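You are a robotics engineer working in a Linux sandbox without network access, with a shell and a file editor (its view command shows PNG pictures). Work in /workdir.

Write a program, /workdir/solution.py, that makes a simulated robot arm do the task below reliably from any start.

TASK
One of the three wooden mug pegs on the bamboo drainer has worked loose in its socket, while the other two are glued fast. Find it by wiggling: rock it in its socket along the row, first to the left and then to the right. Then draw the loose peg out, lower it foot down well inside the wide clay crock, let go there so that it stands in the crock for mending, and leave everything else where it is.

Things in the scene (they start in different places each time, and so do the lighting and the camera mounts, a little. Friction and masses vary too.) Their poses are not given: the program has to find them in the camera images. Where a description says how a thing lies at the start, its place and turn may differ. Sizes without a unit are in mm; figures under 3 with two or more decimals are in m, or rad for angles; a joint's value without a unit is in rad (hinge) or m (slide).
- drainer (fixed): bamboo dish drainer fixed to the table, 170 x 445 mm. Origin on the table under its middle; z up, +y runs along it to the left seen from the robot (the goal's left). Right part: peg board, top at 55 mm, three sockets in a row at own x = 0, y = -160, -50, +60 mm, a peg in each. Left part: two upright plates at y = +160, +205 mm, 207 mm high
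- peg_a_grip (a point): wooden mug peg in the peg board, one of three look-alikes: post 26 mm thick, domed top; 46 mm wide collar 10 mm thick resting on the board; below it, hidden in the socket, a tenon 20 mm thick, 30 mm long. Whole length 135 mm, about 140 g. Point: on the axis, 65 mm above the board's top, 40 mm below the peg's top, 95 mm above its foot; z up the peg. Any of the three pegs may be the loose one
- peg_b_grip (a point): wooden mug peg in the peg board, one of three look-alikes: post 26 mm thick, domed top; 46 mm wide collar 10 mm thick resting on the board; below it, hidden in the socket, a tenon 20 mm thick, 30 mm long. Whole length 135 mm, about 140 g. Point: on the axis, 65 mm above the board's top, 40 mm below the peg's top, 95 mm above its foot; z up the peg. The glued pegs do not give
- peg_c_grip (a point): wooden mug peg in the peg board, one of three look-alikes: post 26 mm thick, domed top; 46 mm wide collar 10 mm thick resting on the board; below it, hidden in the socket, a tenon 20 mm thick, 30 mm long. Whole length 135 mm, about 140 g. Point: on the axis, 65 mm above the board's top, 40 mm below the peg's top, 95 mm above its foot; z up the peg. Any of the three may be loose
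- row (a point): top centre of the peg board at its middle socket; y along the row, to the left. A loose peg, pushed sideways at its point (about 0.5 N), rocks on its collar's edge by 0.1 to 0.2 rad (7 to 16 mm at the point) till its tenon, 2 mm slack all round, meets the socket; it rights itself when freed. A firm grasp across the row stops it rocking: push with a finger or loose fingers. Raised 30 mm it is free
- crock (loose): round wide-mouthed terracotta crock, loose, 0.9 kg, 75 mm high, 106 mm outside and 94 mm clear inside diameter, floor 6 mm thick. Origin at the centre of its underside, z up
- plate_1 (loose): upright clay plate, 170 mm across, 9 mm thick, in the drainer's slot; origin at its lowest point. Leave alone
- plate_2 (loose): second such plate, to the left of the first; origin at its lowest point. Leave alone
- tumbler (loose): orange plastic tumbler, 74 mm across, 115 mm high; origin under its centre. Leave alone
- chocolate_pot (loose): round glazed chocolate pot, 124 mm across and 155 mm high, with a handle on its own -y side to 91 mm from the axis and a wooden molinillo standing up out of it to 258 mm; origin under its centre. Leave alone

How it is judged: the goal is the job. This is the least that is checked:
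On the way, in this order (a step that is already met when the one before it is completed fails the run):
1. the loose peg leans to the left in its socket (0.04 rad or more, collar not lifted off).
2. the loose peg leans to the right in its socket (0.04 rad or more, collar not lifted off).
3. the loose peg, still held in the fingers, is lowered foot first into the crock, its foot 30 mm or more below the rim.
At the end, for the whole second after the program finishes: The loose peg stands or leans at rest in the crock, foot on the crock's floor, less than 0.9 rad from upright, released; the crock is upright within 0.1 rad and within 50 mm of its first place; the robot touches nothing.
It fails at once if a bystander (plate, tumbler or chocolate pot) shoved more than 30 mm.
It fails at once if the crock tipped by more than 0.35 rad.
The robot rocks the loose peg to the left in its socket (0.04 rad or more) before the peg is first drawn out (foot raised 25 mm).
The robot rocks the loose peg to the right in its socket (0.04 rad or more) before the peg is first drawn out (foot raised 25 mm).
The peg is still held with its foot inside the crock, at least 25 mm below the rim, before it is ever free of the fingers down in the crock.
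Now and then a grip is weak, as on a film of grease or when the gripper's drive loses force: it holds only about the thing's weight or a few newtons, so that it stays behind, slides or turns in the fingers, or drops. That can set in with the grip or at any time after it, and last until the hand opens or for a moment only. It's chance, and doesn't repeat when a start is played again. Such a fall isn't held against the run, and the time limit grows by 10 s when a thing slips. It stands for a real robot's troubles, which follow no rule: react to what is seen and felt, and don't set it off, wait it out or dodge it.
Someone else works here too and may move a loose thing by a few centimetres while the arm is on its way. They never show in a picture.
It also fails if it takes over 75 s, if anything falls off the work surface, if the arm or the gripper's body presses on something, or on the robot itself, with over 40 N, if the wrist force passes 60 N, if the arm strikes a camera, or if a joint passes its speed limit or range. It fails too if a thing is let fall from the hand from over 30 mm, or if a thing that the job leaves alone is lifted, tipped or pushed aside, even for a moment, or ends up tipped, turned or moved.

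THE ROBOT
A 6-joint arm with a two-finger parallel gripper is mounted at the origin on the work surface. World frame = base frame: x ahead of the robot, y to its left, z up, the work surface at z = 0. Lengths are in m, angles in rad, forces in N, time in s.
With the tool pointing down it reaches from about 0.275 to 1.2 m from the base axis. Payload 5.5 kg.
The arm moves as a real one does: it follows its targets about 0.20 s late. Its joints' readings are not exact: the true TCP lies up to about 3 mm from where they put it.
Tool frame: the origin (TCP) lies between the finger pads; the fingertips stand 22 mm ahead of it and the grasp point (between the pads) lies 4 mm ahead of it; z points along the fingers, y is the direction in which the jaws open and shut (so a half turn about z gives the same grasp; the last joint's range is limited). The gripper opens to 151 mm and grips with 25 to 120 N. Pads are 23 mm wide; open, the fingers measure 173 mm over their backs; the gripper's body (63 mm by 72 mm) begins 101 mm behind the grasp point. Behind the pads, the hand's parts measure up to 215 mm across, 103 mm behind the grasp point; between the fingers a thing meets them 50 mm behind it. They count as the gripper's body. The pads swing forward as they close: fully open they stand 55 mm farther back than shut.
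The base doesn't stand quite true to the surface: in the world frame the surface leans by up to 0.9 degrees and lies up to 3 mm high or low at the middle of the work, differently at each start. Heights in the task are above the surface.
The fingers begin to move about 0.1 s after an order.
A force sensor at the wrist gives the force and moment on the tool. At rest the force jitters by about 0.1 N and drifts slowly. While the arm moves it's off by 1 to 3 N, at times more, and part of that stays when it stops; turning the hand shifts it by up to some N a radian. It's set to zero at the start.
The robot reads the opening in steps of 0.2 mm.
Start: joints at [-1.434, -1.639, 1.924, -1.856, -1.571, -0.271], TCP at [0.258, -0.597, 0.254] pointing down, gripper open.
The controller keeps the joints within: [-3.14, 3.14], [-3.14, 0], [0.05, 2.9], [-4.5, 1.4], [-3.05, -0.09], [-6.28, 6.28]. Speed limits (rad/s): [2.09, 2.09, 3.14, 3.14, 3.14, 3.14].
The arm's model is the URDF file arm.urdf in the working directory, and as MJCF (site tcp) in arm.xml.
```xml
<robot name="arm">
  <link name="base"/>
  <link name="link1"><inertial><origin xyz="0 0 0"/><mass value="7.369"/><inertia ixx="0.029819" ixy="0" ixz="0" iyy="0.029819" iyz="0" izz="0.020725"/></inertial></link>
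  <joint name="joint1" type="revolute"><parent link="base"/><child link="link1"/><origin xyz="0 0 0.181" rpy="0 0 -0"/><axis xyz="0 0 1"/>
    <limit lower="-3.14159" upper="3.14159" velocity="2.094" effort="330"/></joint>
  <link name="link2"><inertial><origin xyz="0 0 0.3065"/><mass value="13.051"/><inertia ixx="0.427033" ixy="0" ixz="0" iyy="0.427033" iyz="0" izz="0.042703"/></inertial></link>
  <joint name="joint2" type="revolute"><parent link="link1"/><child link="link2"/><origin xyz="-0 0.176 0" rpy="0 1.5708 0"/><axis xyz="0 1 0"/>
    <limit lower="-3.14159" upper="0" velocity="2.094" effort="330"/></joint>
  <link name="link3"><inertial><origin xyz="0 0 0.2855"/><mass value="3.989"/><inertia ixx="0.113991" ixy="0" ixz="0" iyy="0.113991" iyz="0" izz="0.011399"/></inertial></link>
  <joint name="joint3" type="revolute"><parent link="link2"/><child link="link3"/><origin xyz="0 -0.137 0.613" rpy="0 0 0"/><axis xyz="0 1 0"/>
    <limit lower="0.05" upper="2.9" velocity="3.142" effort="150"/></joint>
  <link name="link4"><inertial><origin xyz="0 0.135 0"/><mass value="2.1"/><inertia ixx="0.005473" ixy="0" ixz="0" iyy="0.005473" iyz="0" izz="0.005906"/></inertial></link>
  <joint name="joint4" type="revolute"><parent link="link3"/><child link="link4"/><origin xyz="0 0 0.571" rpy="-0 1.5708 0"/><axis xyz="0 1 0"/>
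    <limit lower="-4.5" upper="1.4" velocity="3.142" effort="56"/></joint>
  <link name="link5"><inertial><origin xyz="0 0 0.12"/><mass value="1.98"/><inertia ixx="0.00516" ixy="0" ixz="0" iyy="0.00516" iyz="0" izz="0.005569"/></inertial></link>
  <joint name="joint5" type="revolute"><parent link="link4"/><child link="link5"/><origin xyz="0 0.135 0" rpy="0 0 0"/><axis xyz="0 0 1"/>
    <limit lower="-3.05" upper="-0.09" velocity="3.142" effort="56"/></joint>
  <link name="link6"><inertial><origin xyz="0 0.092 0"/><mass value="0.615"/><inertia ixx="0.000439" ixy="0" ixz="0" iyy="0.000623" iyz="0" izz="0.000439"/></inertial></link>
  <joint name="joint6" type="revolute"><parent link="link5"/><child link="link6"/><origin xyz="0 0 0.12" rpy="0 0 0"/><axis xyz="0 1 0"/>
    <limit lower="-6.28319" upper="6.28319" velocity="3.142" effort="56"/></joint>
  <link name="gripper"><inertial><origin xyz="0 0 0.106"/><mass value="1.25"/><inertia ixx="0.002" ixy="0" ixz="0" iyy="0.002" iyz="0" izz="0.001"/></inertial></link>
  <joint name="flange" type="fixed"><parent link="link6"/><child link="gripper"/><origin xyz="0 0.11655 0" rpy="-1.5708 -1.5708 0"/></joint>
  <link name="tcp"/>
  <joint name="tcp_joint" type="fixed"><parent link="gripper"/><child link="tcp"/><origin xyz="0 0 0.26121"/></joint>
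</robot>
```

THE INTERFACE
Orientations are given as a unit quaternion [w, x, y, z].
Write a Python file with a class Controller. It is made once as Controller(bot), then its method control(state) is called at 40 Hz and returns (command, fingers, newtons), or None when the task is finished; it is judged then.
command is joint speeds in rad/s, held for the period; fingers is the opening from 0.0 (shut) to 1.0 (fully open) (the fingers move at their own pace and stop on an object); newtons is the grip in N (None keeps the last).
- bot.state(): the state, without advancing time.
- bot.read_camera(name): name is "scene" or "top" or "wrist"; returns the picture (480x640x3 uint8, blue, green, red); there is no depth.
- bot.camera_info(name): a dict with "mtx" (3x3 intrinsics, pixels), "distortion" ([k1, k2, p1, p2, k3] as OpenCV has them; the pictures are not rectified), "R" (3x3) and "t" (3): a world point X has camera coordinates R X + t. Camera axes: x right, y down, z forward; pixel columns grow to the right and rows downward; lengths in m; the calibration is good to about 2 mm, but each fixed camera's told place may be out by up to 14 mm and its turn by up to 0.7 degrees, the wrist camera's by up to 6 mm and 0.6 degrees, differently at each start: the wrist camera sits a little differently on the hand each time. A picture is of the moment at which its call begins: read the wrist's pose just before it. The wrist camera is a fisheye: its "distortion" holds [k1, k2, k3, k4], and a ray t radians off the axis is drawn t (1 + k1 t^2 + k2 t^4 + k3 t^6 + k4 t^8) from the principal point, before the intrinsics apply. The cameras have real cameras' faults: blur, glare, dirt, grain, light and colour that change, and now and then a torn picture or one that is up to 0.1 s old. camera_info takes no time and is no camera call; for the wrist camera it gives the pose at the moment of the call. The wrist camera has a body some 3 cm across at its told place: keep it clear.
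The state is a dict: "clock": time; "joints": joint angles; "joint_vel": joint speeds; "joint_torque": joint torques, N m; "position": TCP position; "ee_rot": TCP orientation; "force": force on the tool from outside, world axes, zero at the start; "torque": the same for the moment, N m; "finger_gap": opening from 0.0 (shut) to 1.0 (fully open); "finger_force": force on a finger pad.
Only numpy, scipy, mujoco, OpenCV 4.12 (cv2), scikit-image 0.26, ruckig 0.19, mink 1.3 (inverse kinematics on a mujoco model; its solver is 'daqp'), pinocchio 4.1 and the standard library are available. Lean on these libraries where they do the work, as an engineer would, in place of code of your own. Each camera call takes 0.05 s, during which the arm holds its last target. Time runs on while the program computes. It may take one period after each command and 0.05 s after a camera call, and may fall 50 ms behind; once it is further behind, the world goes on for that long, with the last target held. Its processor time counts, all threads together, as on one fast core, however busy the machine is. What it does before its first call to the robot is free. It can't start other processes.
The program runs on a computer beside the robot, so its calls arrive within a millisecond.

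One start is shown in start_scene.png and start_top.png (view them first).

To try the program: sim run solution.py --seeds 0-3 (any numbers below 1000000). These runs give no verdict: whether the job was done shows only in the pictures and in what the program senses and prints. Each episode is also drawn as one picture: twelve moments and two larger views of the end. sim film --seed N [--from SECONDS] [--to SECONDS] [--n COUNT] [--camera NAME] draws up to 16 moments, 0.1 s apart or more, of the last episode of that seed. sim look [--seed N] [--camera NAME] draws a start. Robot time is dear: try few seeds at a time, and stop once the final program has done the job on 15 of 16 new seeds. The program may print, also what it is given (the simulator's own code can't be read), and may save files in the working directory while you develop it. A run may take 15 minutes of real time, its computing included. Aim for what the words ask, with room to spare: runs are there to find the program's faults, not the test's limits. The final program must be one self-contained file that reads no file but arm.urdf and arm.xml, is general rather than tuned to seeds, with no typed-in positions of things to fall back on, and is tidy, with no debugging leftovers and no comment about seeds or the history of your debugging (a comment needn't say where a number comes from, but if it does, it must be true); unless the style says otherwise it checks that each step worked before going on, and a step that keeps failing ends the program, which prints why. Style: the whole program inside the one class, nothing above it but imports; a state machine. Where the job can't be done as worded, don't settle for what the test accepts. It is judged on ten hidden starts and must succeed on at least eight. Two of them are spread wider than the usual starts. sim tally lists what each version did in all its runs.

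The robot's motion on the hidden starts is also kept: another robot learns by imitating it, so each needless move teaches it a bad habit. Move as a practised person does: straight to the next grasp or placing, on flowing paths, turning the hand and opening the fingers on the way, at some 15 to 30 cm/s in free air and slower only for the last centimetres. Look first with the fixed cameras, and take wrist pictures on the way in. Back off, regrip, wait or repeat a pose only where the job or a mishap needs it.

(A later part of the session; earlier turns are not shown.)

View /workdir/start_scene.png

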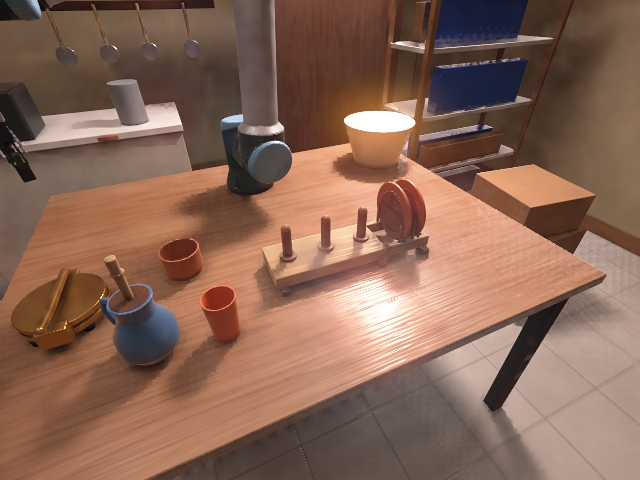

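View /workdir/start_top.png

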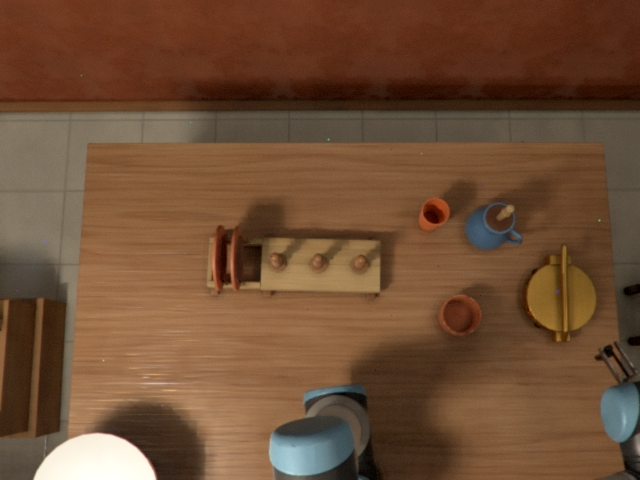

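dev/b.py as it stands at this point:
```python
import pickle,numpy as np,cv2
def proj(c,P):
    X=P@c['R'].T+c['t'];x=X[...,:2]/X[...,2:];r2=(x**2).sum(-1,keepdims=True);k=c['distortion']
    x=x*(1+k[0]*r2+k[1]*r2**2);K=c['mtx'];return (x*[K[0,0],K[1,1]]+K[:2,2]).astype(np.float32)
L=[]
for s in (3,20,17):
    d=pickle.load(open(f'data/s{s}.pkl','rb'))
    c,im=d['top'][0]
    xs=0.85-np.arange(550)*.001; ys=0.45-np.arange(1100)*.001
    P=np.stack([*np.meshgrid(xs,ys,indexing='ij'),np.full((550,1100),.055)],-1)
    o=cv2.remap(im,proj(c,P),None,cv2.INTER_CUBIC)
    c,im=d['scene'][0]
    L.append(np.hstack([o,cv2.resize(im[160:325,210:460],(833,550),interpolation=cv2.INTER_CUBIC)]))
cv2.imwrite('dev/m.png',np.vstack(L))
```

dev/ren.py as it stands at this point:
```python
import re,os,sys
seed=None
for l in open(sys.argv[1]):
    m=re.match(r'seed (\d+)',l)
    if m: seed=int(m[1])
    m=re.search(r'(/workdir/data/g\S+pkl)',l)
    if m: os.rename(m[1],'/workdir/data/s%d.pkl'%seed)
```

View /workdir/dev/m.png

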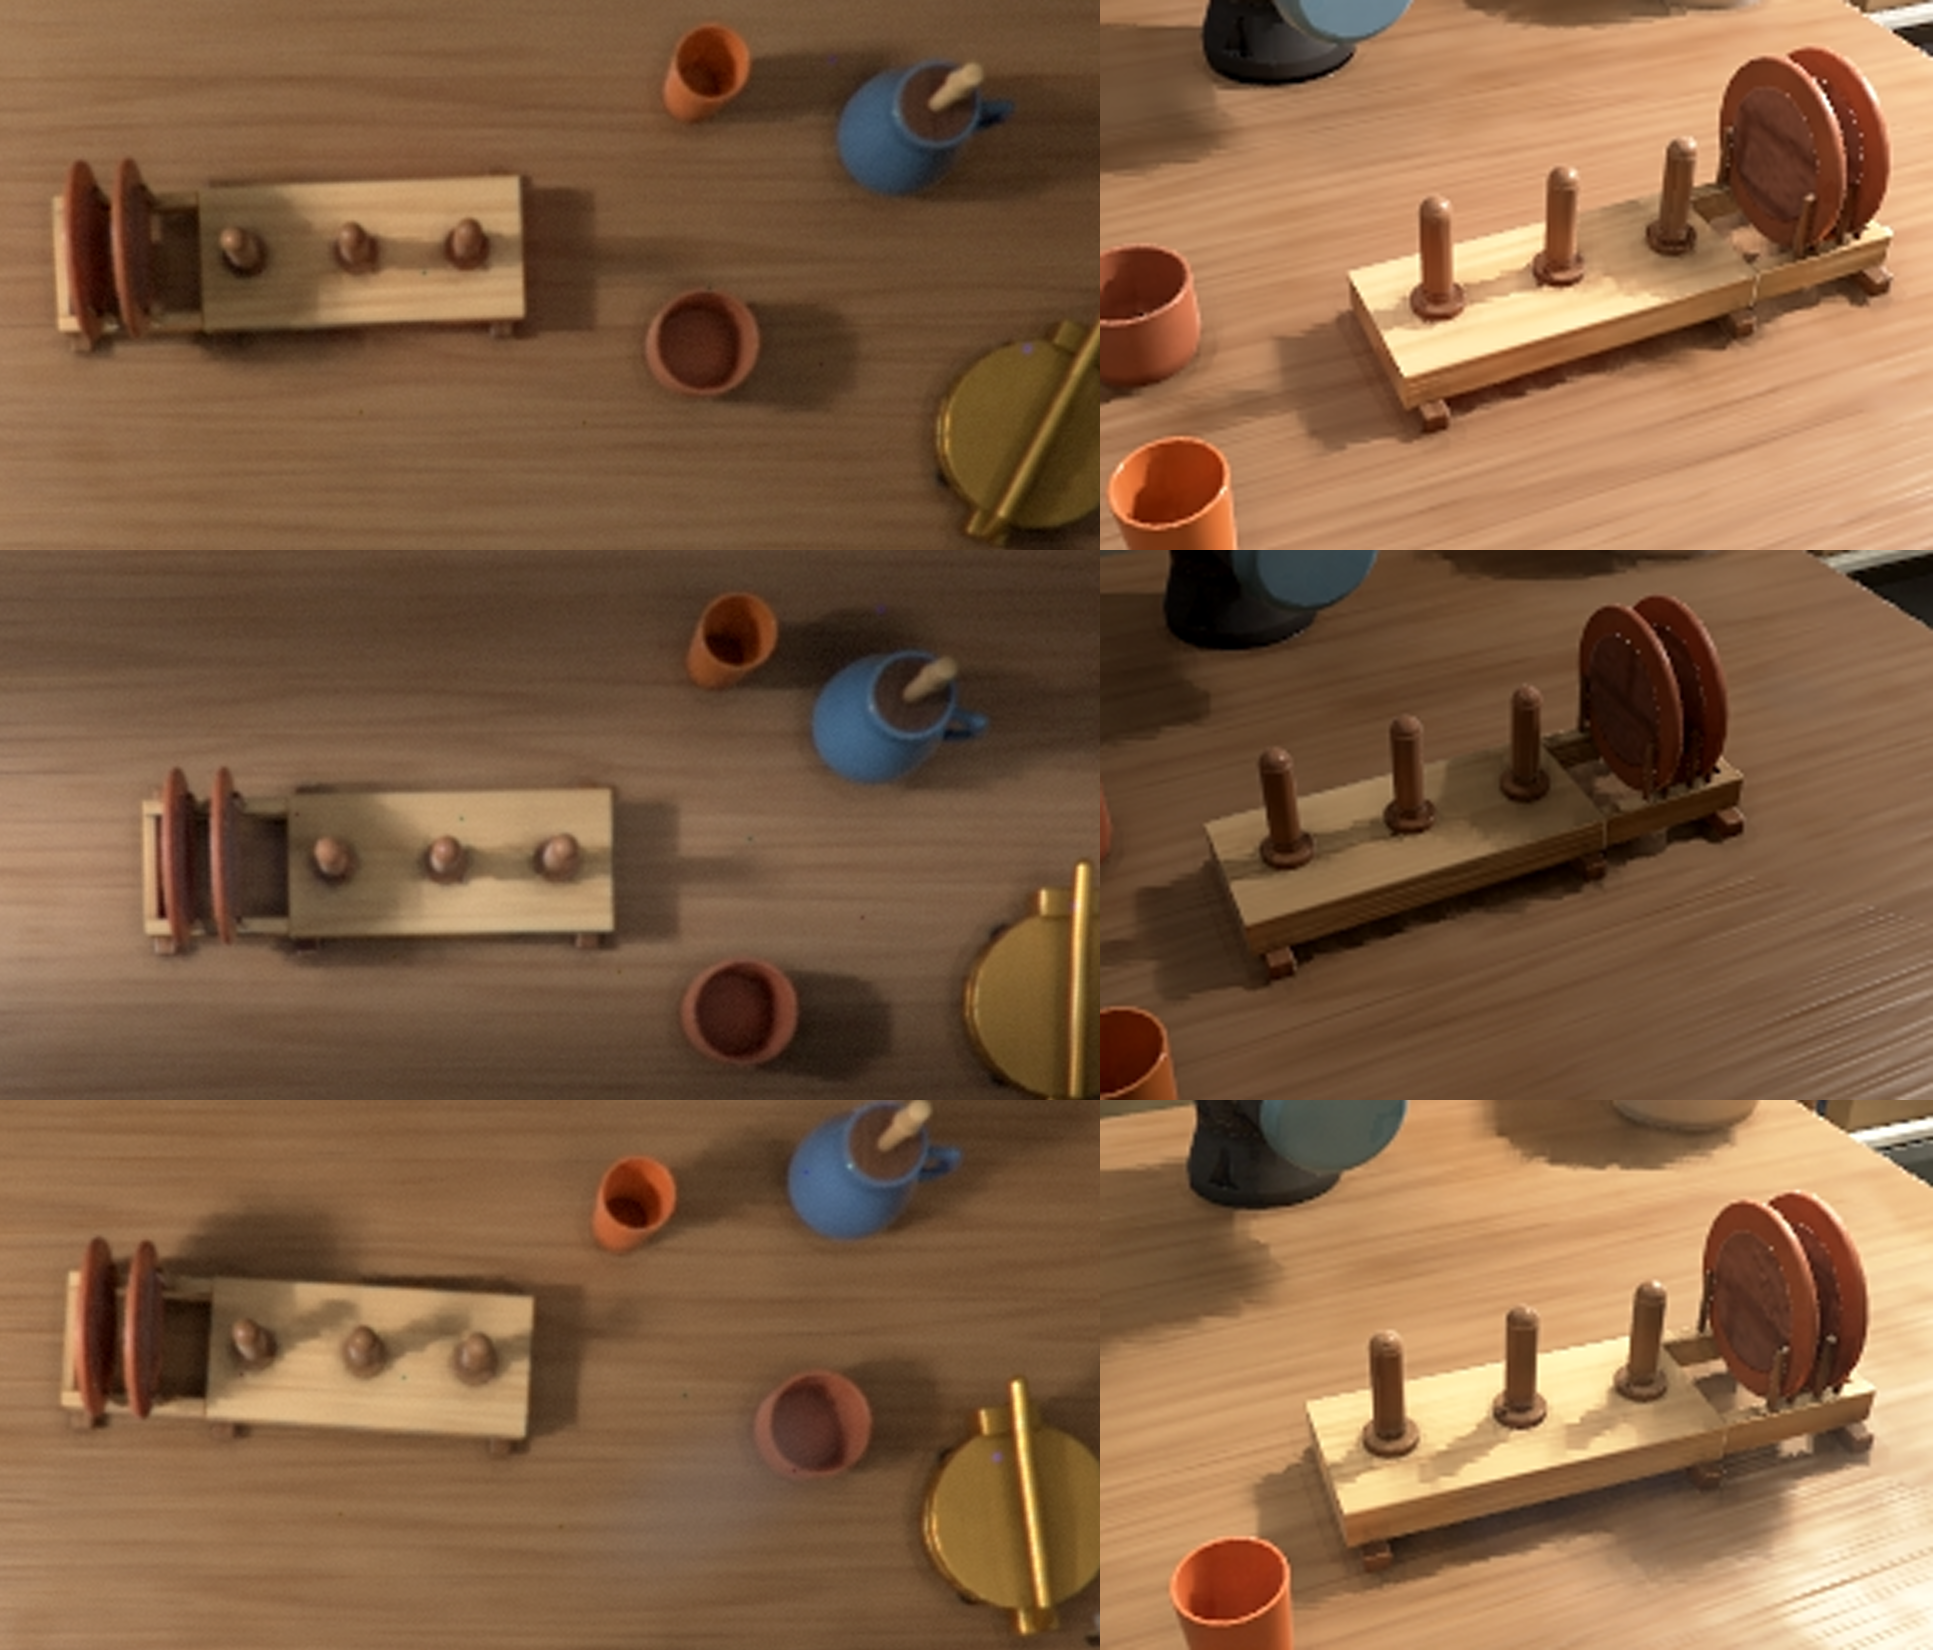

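```bash
cd /workdir; cat > dev/c.py <<'E'
import pickle,numpy as np,cv2,time
from b import proj
res=.004
xs=0.95-np.arange(175)*res; ys=0.6-np.arange(320)*res
def rect(c,im,z):
    P=np.stack([*np.meshgrid(xs,ys,indexing='ij'),np.full((len(xs),len(ys)),z)],-1)
    return cv2.remap(im,proj(c,P),None,cv2.INTER_LINEAR,borderMode=cv2.BORDER_REPLICATE)
L=[]
for s in range(0,32):
    d=pickle.load(open(f'data/s{s}.pkl','rb'))
    c,im=d['top'][0]
    l=np.log(cv2.GaussianBlur(im.astype(np.float32),(0,0),.8)+8)
    o=rect(c,l,.055)
    f=o[...,1]-o[...,2]; f-=np.median(f)
    L.append(np.clip(128+f*400,0,255).astype(np.uint8))
cv2.imwrite('dev/m.png',np.vstack([np.hstack(L[i:i+4]) for i in range(0,32,4)]))
E
sed -i 's/^L=\[\]/if __name__!="__main__": raise_=1\nL=[]/' dev/b.py; python dev/c.py
```

View /workdir/dev/m.png

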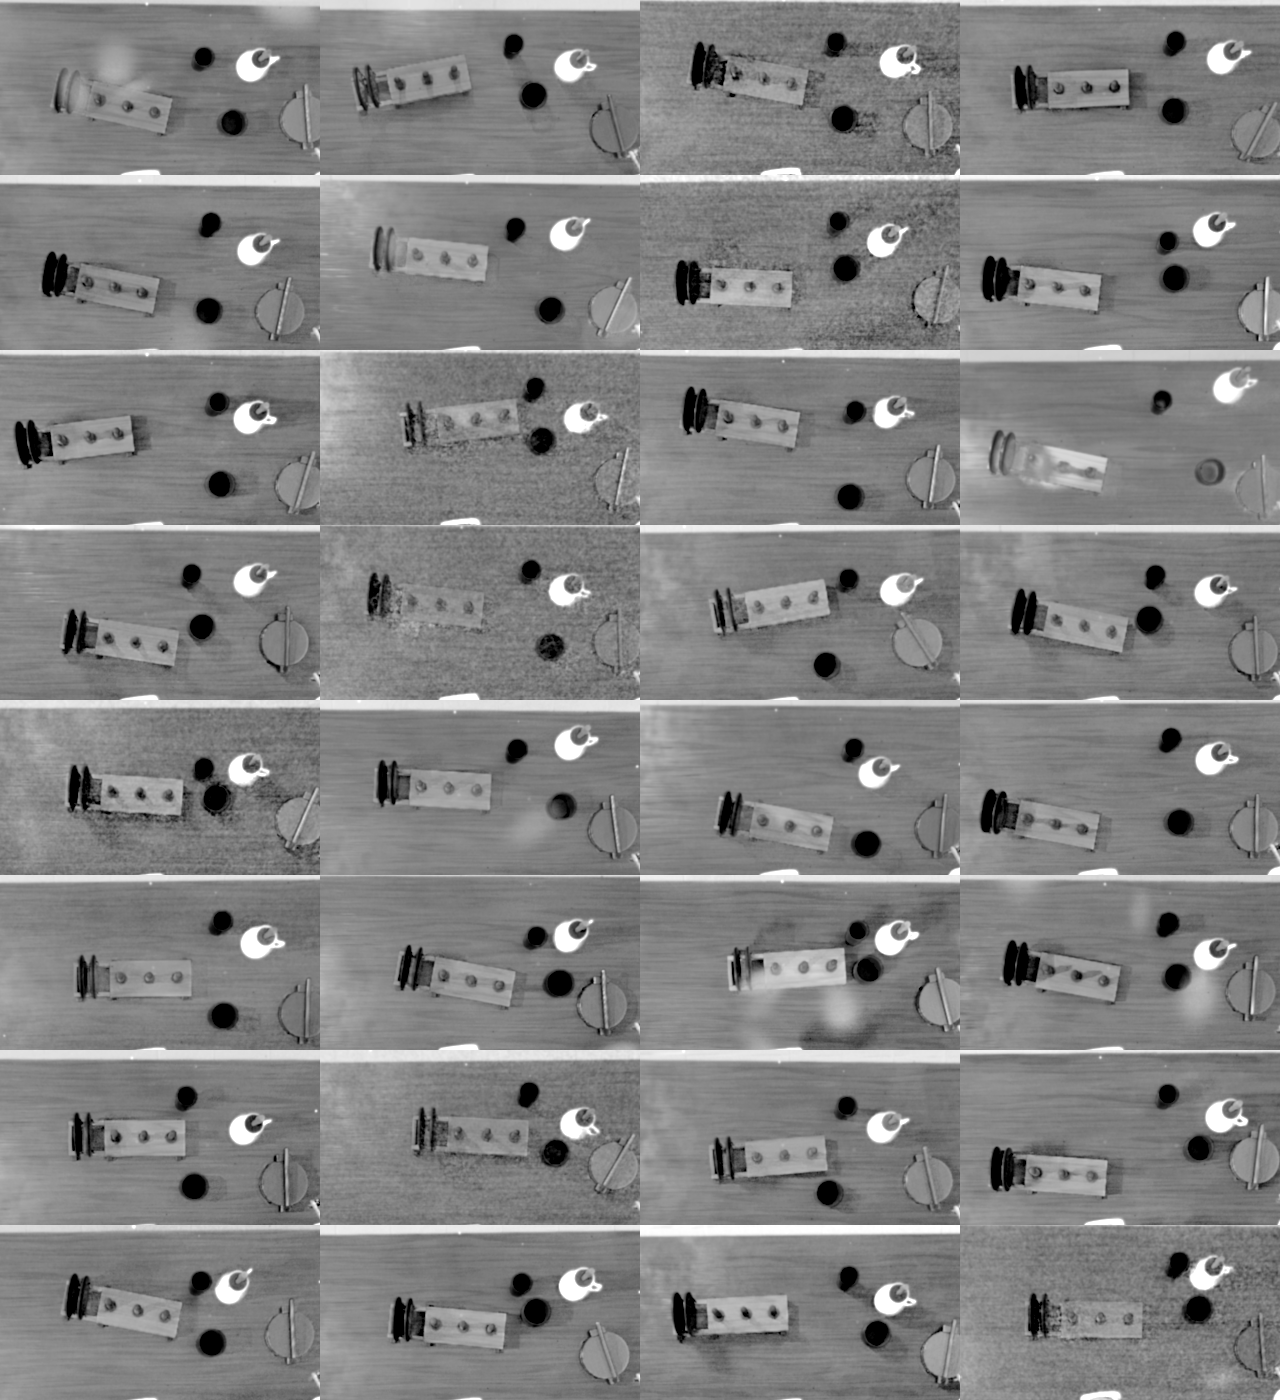

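```bash
cd /workdir; cat > dev/top.py <<'E'
import pickle,numpy as np,cv2,time
def proj(c,P):
    X=P@c['R'].T+c['t'];x=X[...,:2]/X[...,2:];r2=(x**2).sum(-1,keepdims=True);k=c['distortion']
    x=x*(1+k[0]*r2+k[1]*r2**2);K=c['mtx'];return (x*[K[0,0],K[1,1]]+K[:2,2]).astype(np.float32)
res=.004
xs=0.2+np.arange(190)*res; ys=-0.7+np.arange(340)*res
def field(c,f,z):
    P=np.stack([*np.meshgrid(xs,ys,indexing='ij'),np.full((len(xs),len(ys)),z)],-1)
    o=cv2.remap(f,proj(c,P),None,cv2.INTER_LINEAR,borderMode=cv2.BORDER_REPLICATE)
    g=np.dstack([cv2.Sobel(o,-1,0,1),cv2.Sobel(o,-1,1,0)]);m=np.linalg.norm(g,axis=2,keepdims=True)
    return g/(m+2*np.median(m))
def circ(r,n):
    a=np.arange(n)*2*np.pi/n;u=np.c_[np.cos(a),np.sin(a)];return u*r,u
def match(G,p,n):
    ij=np.round(p/res).astype(int);h=np.abs(ij).max(0);T=np.zeros((*(2*h+1),2),np.float32)
    np.add.at(T,tuple((ij+h).T),n/len(p))
    return cv2.matchTemplate(cv2.copyMakeBorder(G,h[0],h[0],h[1],h[1],cv2.BORDER_CONSTANT),T,cv2.TM_CCORR)
def find(c,im):
    l=np.log(cv2.GaussianBlur(im.astype(np.float32),(0,0),1)+8)
    f=1.25*l[...,1]-l[...,2]
    G=field(c,f,.06)
    P=[];N=[]
    for s in(-1,1):
        y=np.linspace(-.16,.15,40);P.append(np.c_[0*y+s*.073,y]);N.append(np.tile([-s,0],(40,1)))
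        x=np.linspace(-.07,.07,20);P.append(np.c_[x,0*x+(.155 if s>0 else -.165)]);N.append(np.tile([0,-s],(20,1)))
    for y in(-.11,0,.11):
        p,n=circ(.022,24);P.append(p+[0,y]);N.append(n)
    P=np.vstack(P);N=np.vstack(N);best=(-1,)
    for a in np.arange(-.8,.81,.04):
        R=np.array([[np.cos(a),-np.sin(a)],[np.sin(a),np.cos(a)]])
        S=match(G,P@R.T,N@R.T);i,j=np.unravel_index(S.argmax(),S.shape)
        best=max(best,(S[i,j],xs[i],ys[j],a))
    out=[]
    for r,z in((.053,.07),(.037,.11)):
        S=match(field(c,l[...,1]-l[...,2],z),*circ(r,64));i,j=np.unravel_index(S.argmax(),S.shape);v=S[i,j];S[max(i-12,0):i+12,max(j-12,0):j+12]=0
        out.append((v,xs[i],ys[j],S.max()))
    return best,*out
if __name__=='__main__':
  L=[]
  for s in range(32):
    d=pickle.load(open(f'data/s{s}.pkl','rb'));c,im=d['top'][0];t=time.time()
    b,k,u=find(c,im);print(s,np.round(b,3),np.round(k,3),np.round(u,3),round(time.time()-t,2))
    for y in(-.11,0,.11):
        cv2.circle(im,proj(c,np.array([b[1]-np.sin(b[3])*y,b[2]+np.cos(b[3])*y,.06])).round().astype(int),9,(0,255,0))
    cv2.circle(im,proj(c,np.array([k[1],k[2],.07])).round().astype(int),21,(0,255,255))
    cv2.circle(im,proj(c,np.array([u[1],u[2],.11])).round().astype(int),15,(255,255,0))
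    L.append(im[150:370,170:520])
  cv2.imwrite('dev/m.png',np.vstack([np.hstack(L[i:i+4]) for i in range(0,32,4)]))
E
python dev/top.py
```

View /workdir/dev/m.png

```text
0 [ 0.723  0.524  0.092 -0.2  ] [ 0.821  0.46  -0.336  0.617] [ 0.874  0.712 -0.212  0.762] 1.55
1 [0.793 0.632 0.172 0.2  ] [ 0.854  0.56  -0.248  0.598] [ 0.882  0.764 -0.168  0.777] 1.55
2 [ 0.61   0.632  0.104 -0.16 ] [ 0.717  0.472 -0.22   0.515] [ 0.758  0.772 -0.18   0.75 ] 1.41
3 [0.797 0.596 0.092 0.04 ] [ 0.83   0.504 -0.26   0.606] [ 0.884  0.772 -0.256  0.776] 1.55
4 [ 0.673  0.5    0.14  -0.2  ] [ 0.874  0.408 -0.236  0.656] [ 0.902  0.748 -0.236  0.755] 1.63
5 [ 0.808  0.612  0.1   -0.12 ] [ 0.855  0.404 -0.32   0.621] [ 0.899  0.732 -0.176  0.778] 1.79
6 [ 0.693  0.5    0.16  -0.04 ] [ 0.754  0.58  -0.224  0.515] [ 0.75   0.756 -0.192  0.711] 1.52
7 [ 0.781  0.5    0.208 -0.12 ] [ 0.839  0.536 -0.264  0.591] [ 0.864  0.676 -0.228  0.834] 1.77
8 [0.732 0.596 0.236 0.12 ] [ 0.813  0.412 -0.288  0.619] [ 0.852  0.732 -0.268  0.839] 1.67
9 [ 0.631  0.668 -0.024  0.12 ] [ 0.684  0.588 -0.288  0.548] [ 0.749  0.792 -0.252  0.722] 1.98
10 [ 0.764  0.656  0.136 -0.16 ] [ 0.862  0.364 -0.244  0.576] [ 0.869  0.696 -0.256  0.774] 1.74
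11 [ 0.662  0.484  0.188 -0.2  ] [ 0.733  0.464 -0.392  0.606] [ 0.798  0.728 -0.196  0.678] 1.46
12 [ 0.731  0.48   0.056 -0.16 ] [ 0.805  0.544 -0.208  0.599] [ 0.876  0.744 -0.16   0.745] 1.48
13 [ 0.643  0.628  0.116 -0.12 ] [ 0.647  0.46  -0.316  0.499] [ 0.767  0.76  -0.236  0.754] 1.43
14 [0.78  0.636 0.016 0.16 ] [ 0.839  0.388 -0.148  0.606] [ 0.857  0.724 -0.228  0.742] 1.56
15 [ 0.75   0.544  0.104 -0.2  ] [ 0.858  0.564 -0.156  0.6  ] [ 0.881  0.74  -0.176  0.772] 1.41
16 [ 0.754  0.572  0.04  -0.08 ] [ 0.64   0.54  -0.256  0.5  ] [ 0.827  0.672 -0.208  0.754] 2.33
17 [ 0.745  0.592  0.084 -0.04 ] [ 0.797  0.524 -0.356  0.627] [ 0.912  0.744 -0.184  0.828] 2.08
18 [ 0.673  0.444  0.    -0.2  ] [ 0.867  0.376 -0.308  0.643] [ 0.871  0.748 -0.248  0.775] 1.88
19 [ 0.668  0.452  0.216 -0.2  ] [ 0.853  0.46  -0.28   0.628] [ 0.897  0.788 -0.236  0.822] 1.55
20 [0.693 0.536 0.004 0.   ] [ 0.875  0.388 -0.296  0.696] [ 0.884  0.756 -0.28   0.841] 1.64
21 [ 0.682  0.528 -0.004 -0.2  ] [ 0.87   0.516 -0.36   0.603] [ 0.869  0.696 -0.26   0.84 ] 1.49
22 [ 0.689  0.58  -0.052  0.04 ] [ 0.794  0.576 -0.316  0.504] [ 0.82   0.708 -0.416  0.792] 1.55
23 [ 0.743  0.544  0.136 -0.2  ] [ 0.857  0.544 -0.268  0.669] [ 0.898  0.748 -0.228  0.803] 1.51
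24 [0.765 0.6   0.028 0.   ] [ 0.878  0.404 -0.18   0.639] [ 0.894  0.752 -0.144  0.841] 1.6
25 [ 0.714  0.608 -0.064 -0.04 ] [ 0.752  0.532 -0.336  0.574] [ 0.839  0.772 -0.228  0.713] 1.66
26 [0.751 0.528 0.024 0.08 ] [ 0.841  0.376 -0.16   0.64 ] [ 0.852  0.716 -0.22   0.783] 1.69
27 [ 0.735  0.452  0.184 -0.08 ] [ 0.768  0.552 -0.336  0.645] [ 0.877  0.76  -0.228  0.788] 1.53
28 [ 0.744  0.604  0.052 -0.2  ] [ 0.879  0.48  -0.248  0.642] [ 0.897  0.716 -0.2    0.808] 1.34
29 [ 0.724  0.54   0.028 -0.08 ] [ 0.831  0.608 -0.268  0.612] [ 0.879  0.708 -0.2    0.809] 1.49
30 [0.803 0.592 0.176 0.04 ] [ 0.757  0.512 -0.328  0.59 ] [ 0.856  0.736 -0.228  0.852] 1.7
31 [0.658 0.572 0.04  0.   ] [ 0.729  0.616 -0.356  0.598] [ 0.824  0.788 -0.268  0.701] 1.53
```

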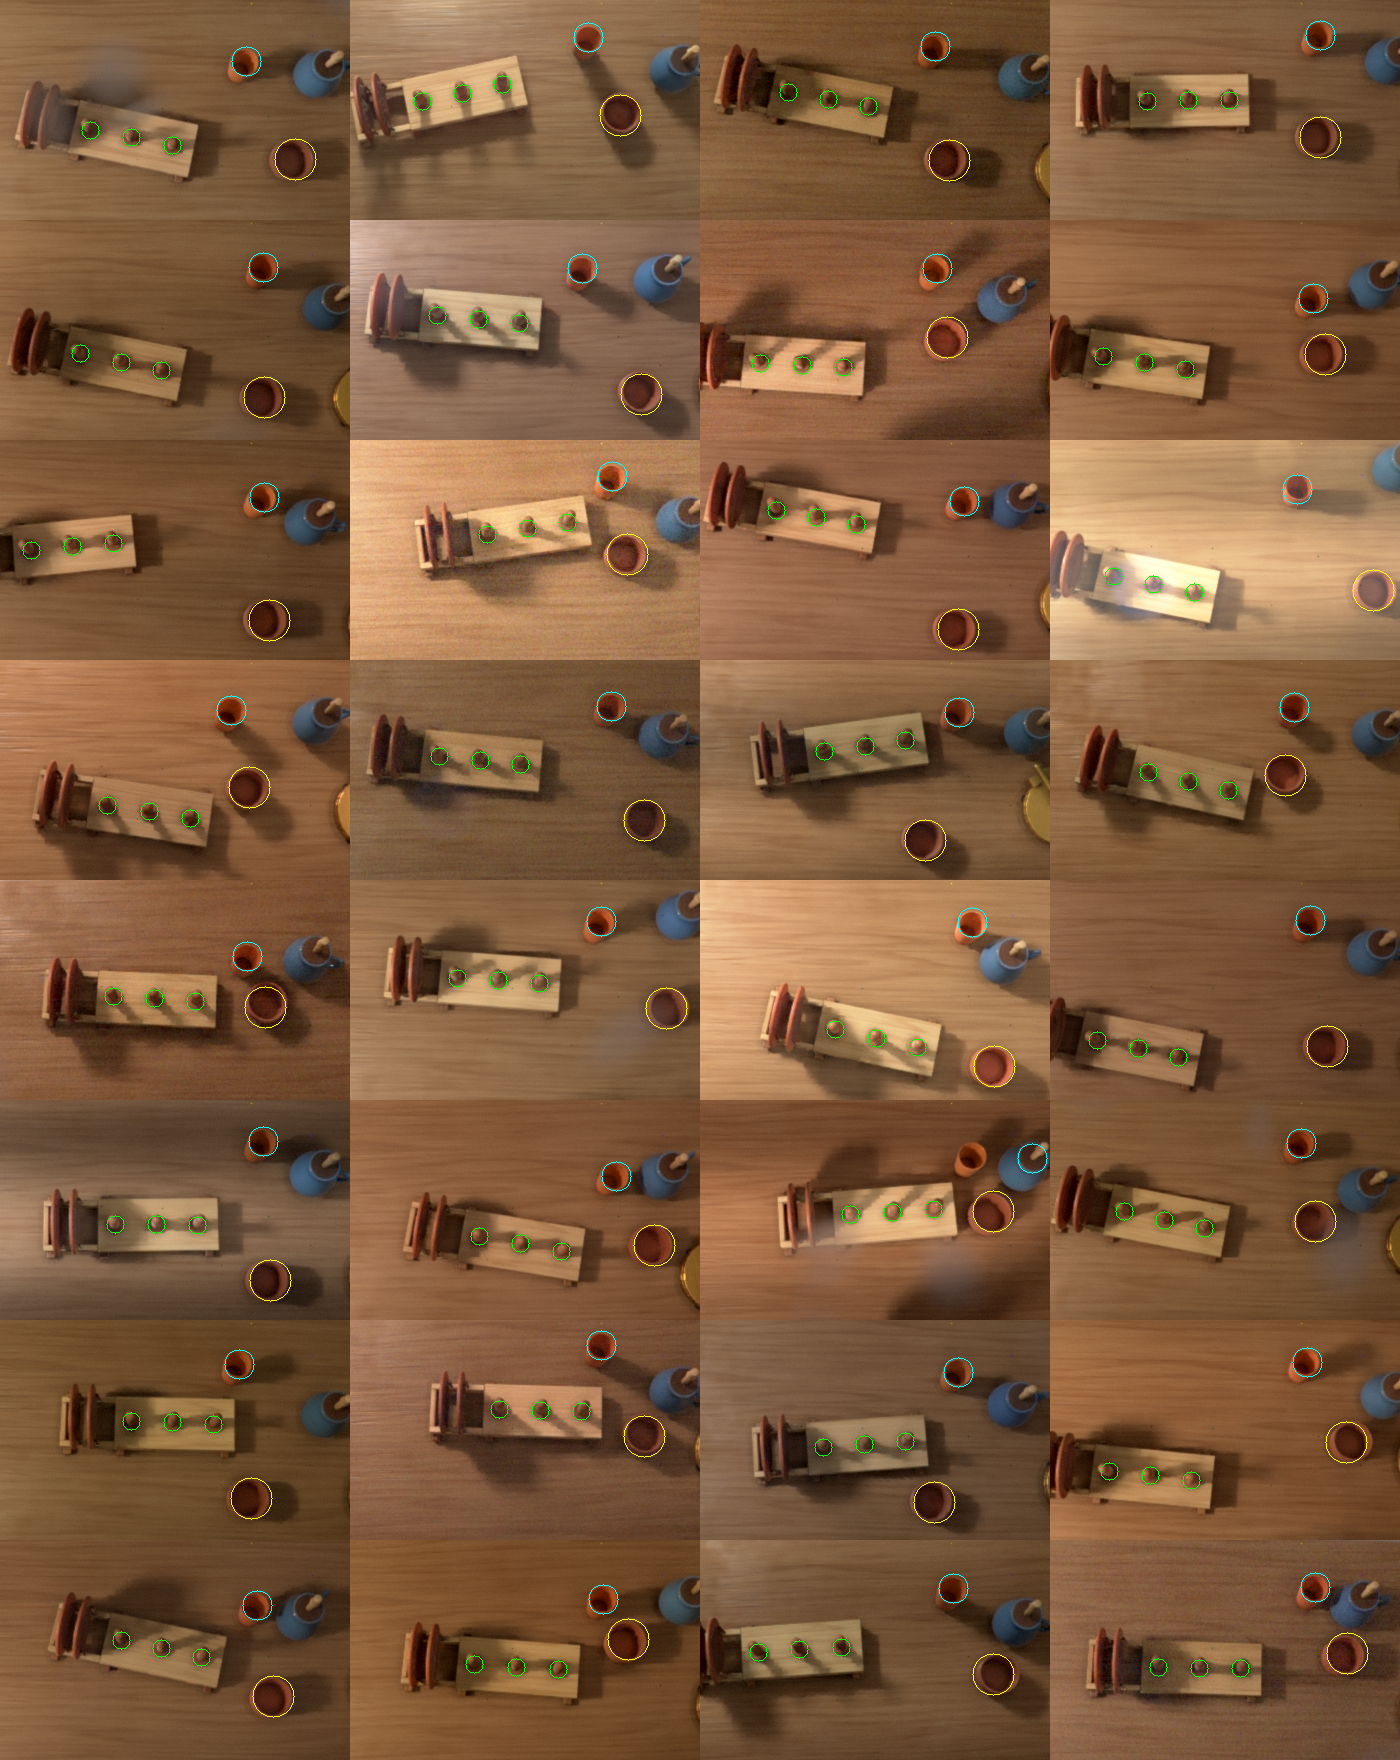

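```bash
cd /workdir; cat > dev/ex1.py <<'E'
import sys; sys.path.insert(0,'/workdir/dev')
import numpy as np, pickle, time, os, mujoco, mink, ruckig, cv2
from scipy.spatial.transform import Rotation as Ro
import top
class Controller:
    def __init__(s,bot):
        s.bot=bot
        s.m=mujoco.MjModel.from_xml_path('/workdir/arm.xml');s.cfg=mink.Configuration(s.m)
        s.task=mink.FrameTask('tcp','site',1.,.5)
        s.otg=ruckig.Ruckig(5,.025);s.i=ruckig.InputParameter(5);s.o=ruckig.OutputParameter(5)
        s.g=s.run();s.f=1.;s.log=[];s.pics=[]
    def pic(s,n='wrist'):
        st=s.bot.state();c=s.bot.camera_info(n);s.pics.append((n,st,c,s.bot.read_camera(n)))
    def go(s,p,v,every=0,hold=0):
        s.i.target_position=list(p);s.i.max_velocity=[v,v,v,1,1];k=0
        while np.abs(np.array(s.i.current_position)-p).max()>1e-5:
            k+=1
            if every and k%every==0:s.pic()
            yield
        for _ in range(hold): yield
    def run(s):
        st=s.st;s.cfg.update(st['joints']);R=Ro.from_quat(st['ee_rot'],scalar_first=True).as_matrix()
        s.i.current_position=s.i.target_position=[*st['position'],np.arctan2(R[1,0],R[0,0]),0]
        s.i.max_acceleration=[.8]*3+[3,3];s.i.max_jerk=[8]*3+[30,30];s.i.synchronization=ruckig.Synchronization.Phase
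        s.pic('top');s.pic('scene');s.pic()
        b,k,u=top.find(*s.pics[0][2:]);s.b=b;s.k=k;a=b[3];e=np.array([-np.sin(a),np.cos(a)]);p=np.array(b[1:3])-.11*e
        s.f=.3
        yield from s.go([*p,.27,a,0],.28,every=12)
        yield from s.go([*p,.2,a,0],.1,every=8,hold=16);s.pic();s.pic('scene')
        yield from s.go([*(p+.11*e),.2,a,0],.2,hold=16);s.pic();s.pic('scene')
        yield from s.go([*k[1:3],.22,a,0],.28,every=12,hold=16);s.pic();s.pic('scene');s.pic('top')
        f='/workdir/data/g%d.pkl'%os.getpid();pickle.dump(dict(log=s.log,pics=s.pics,b=b,k=k),open(f,'wb'));print(f)
    def control(s,st):
        s.st=st
        try: next(s.g)
        except StopIteration: return None
        s.otg.update(s.i,s.o);s.o.pass_to_input(s.i);p=np.array(s.o.new_position)
        R=Ro.from_euler('ZYX',[p[3],p[4],np.pi]).as_matrix()
        s.task.set_target(mink.SE3.from_rotation_and_translation(mink.SO3.from_matrix(R),p[:3]))
        v=mink.solve_ik(s.cfg,[s.task],.025,'daqp',1e-6);s.cfg.integrate_inplace(v,.025)
        s.log.append((st,p,s.cfg.q.copy(),v))
        return v,s.f,25
E
sed -i "s#'/workdir/data/s%d.pkl'%seed#'/workdir/data/%s%d.pkl'%(sys.argv[2],seed)#" dev/ren.py
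time sim run dev/ex1.py --seeds 0-3 | tee dev/l.log; python dev/ren.py dev/l.log e
```

```text
seed 0: ran (10.92 s, 0.72 s of it while the program computed)
  peaks (forces smoothed over 0.04 s; joint_speed as a share of its limit): {'wrist_N': 1.79, 'joint_speed': 0.31}
  printed:
    /workdir/data/g11783.pkl
seed 1: ran (10.87 s, 0.37 s of it while the program computed)
  peaks (forces smoothed over 0.04 s; joint_speed as a share of its limit): {'wrist_N': 1.91, 'joint_speed': 0.29}
  printed:
    /workdir/data/g11785.pkl
seed 2: ran (10.16 s, 0.36 s of it while the program computed)
  peaks (forces smoothed over 0.04 s; joint_speed as a share of its limit): {'wrist_N': 1.93, 'joint_speed': 0.29}
  printed:
    /workdir/data/g11786.pkl
seed 3: ran (10.69 s, 0.79 s of it while the program computed)
  peaks (forces smoothed over 0.04 s; joint_speed as a share of its limit): {'wrist_N': 1.91, 'joint_speed': 0.29}
  printed:
    /workdir/data/g11784.pkl
seed 0 drawn, picture: /workdir/pics/film_36_0.png
seed 1 drawn, picture: /workdir/pics/film_36_1.png
seed 2 drawn, picture: /workdir/pics/film_36_2.png
seed 3 drawn, picture: /workdir/pics/film_36_3.png
4 run

real	0m48.859s
user	0m0.050s
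sys	0m0.019s
```

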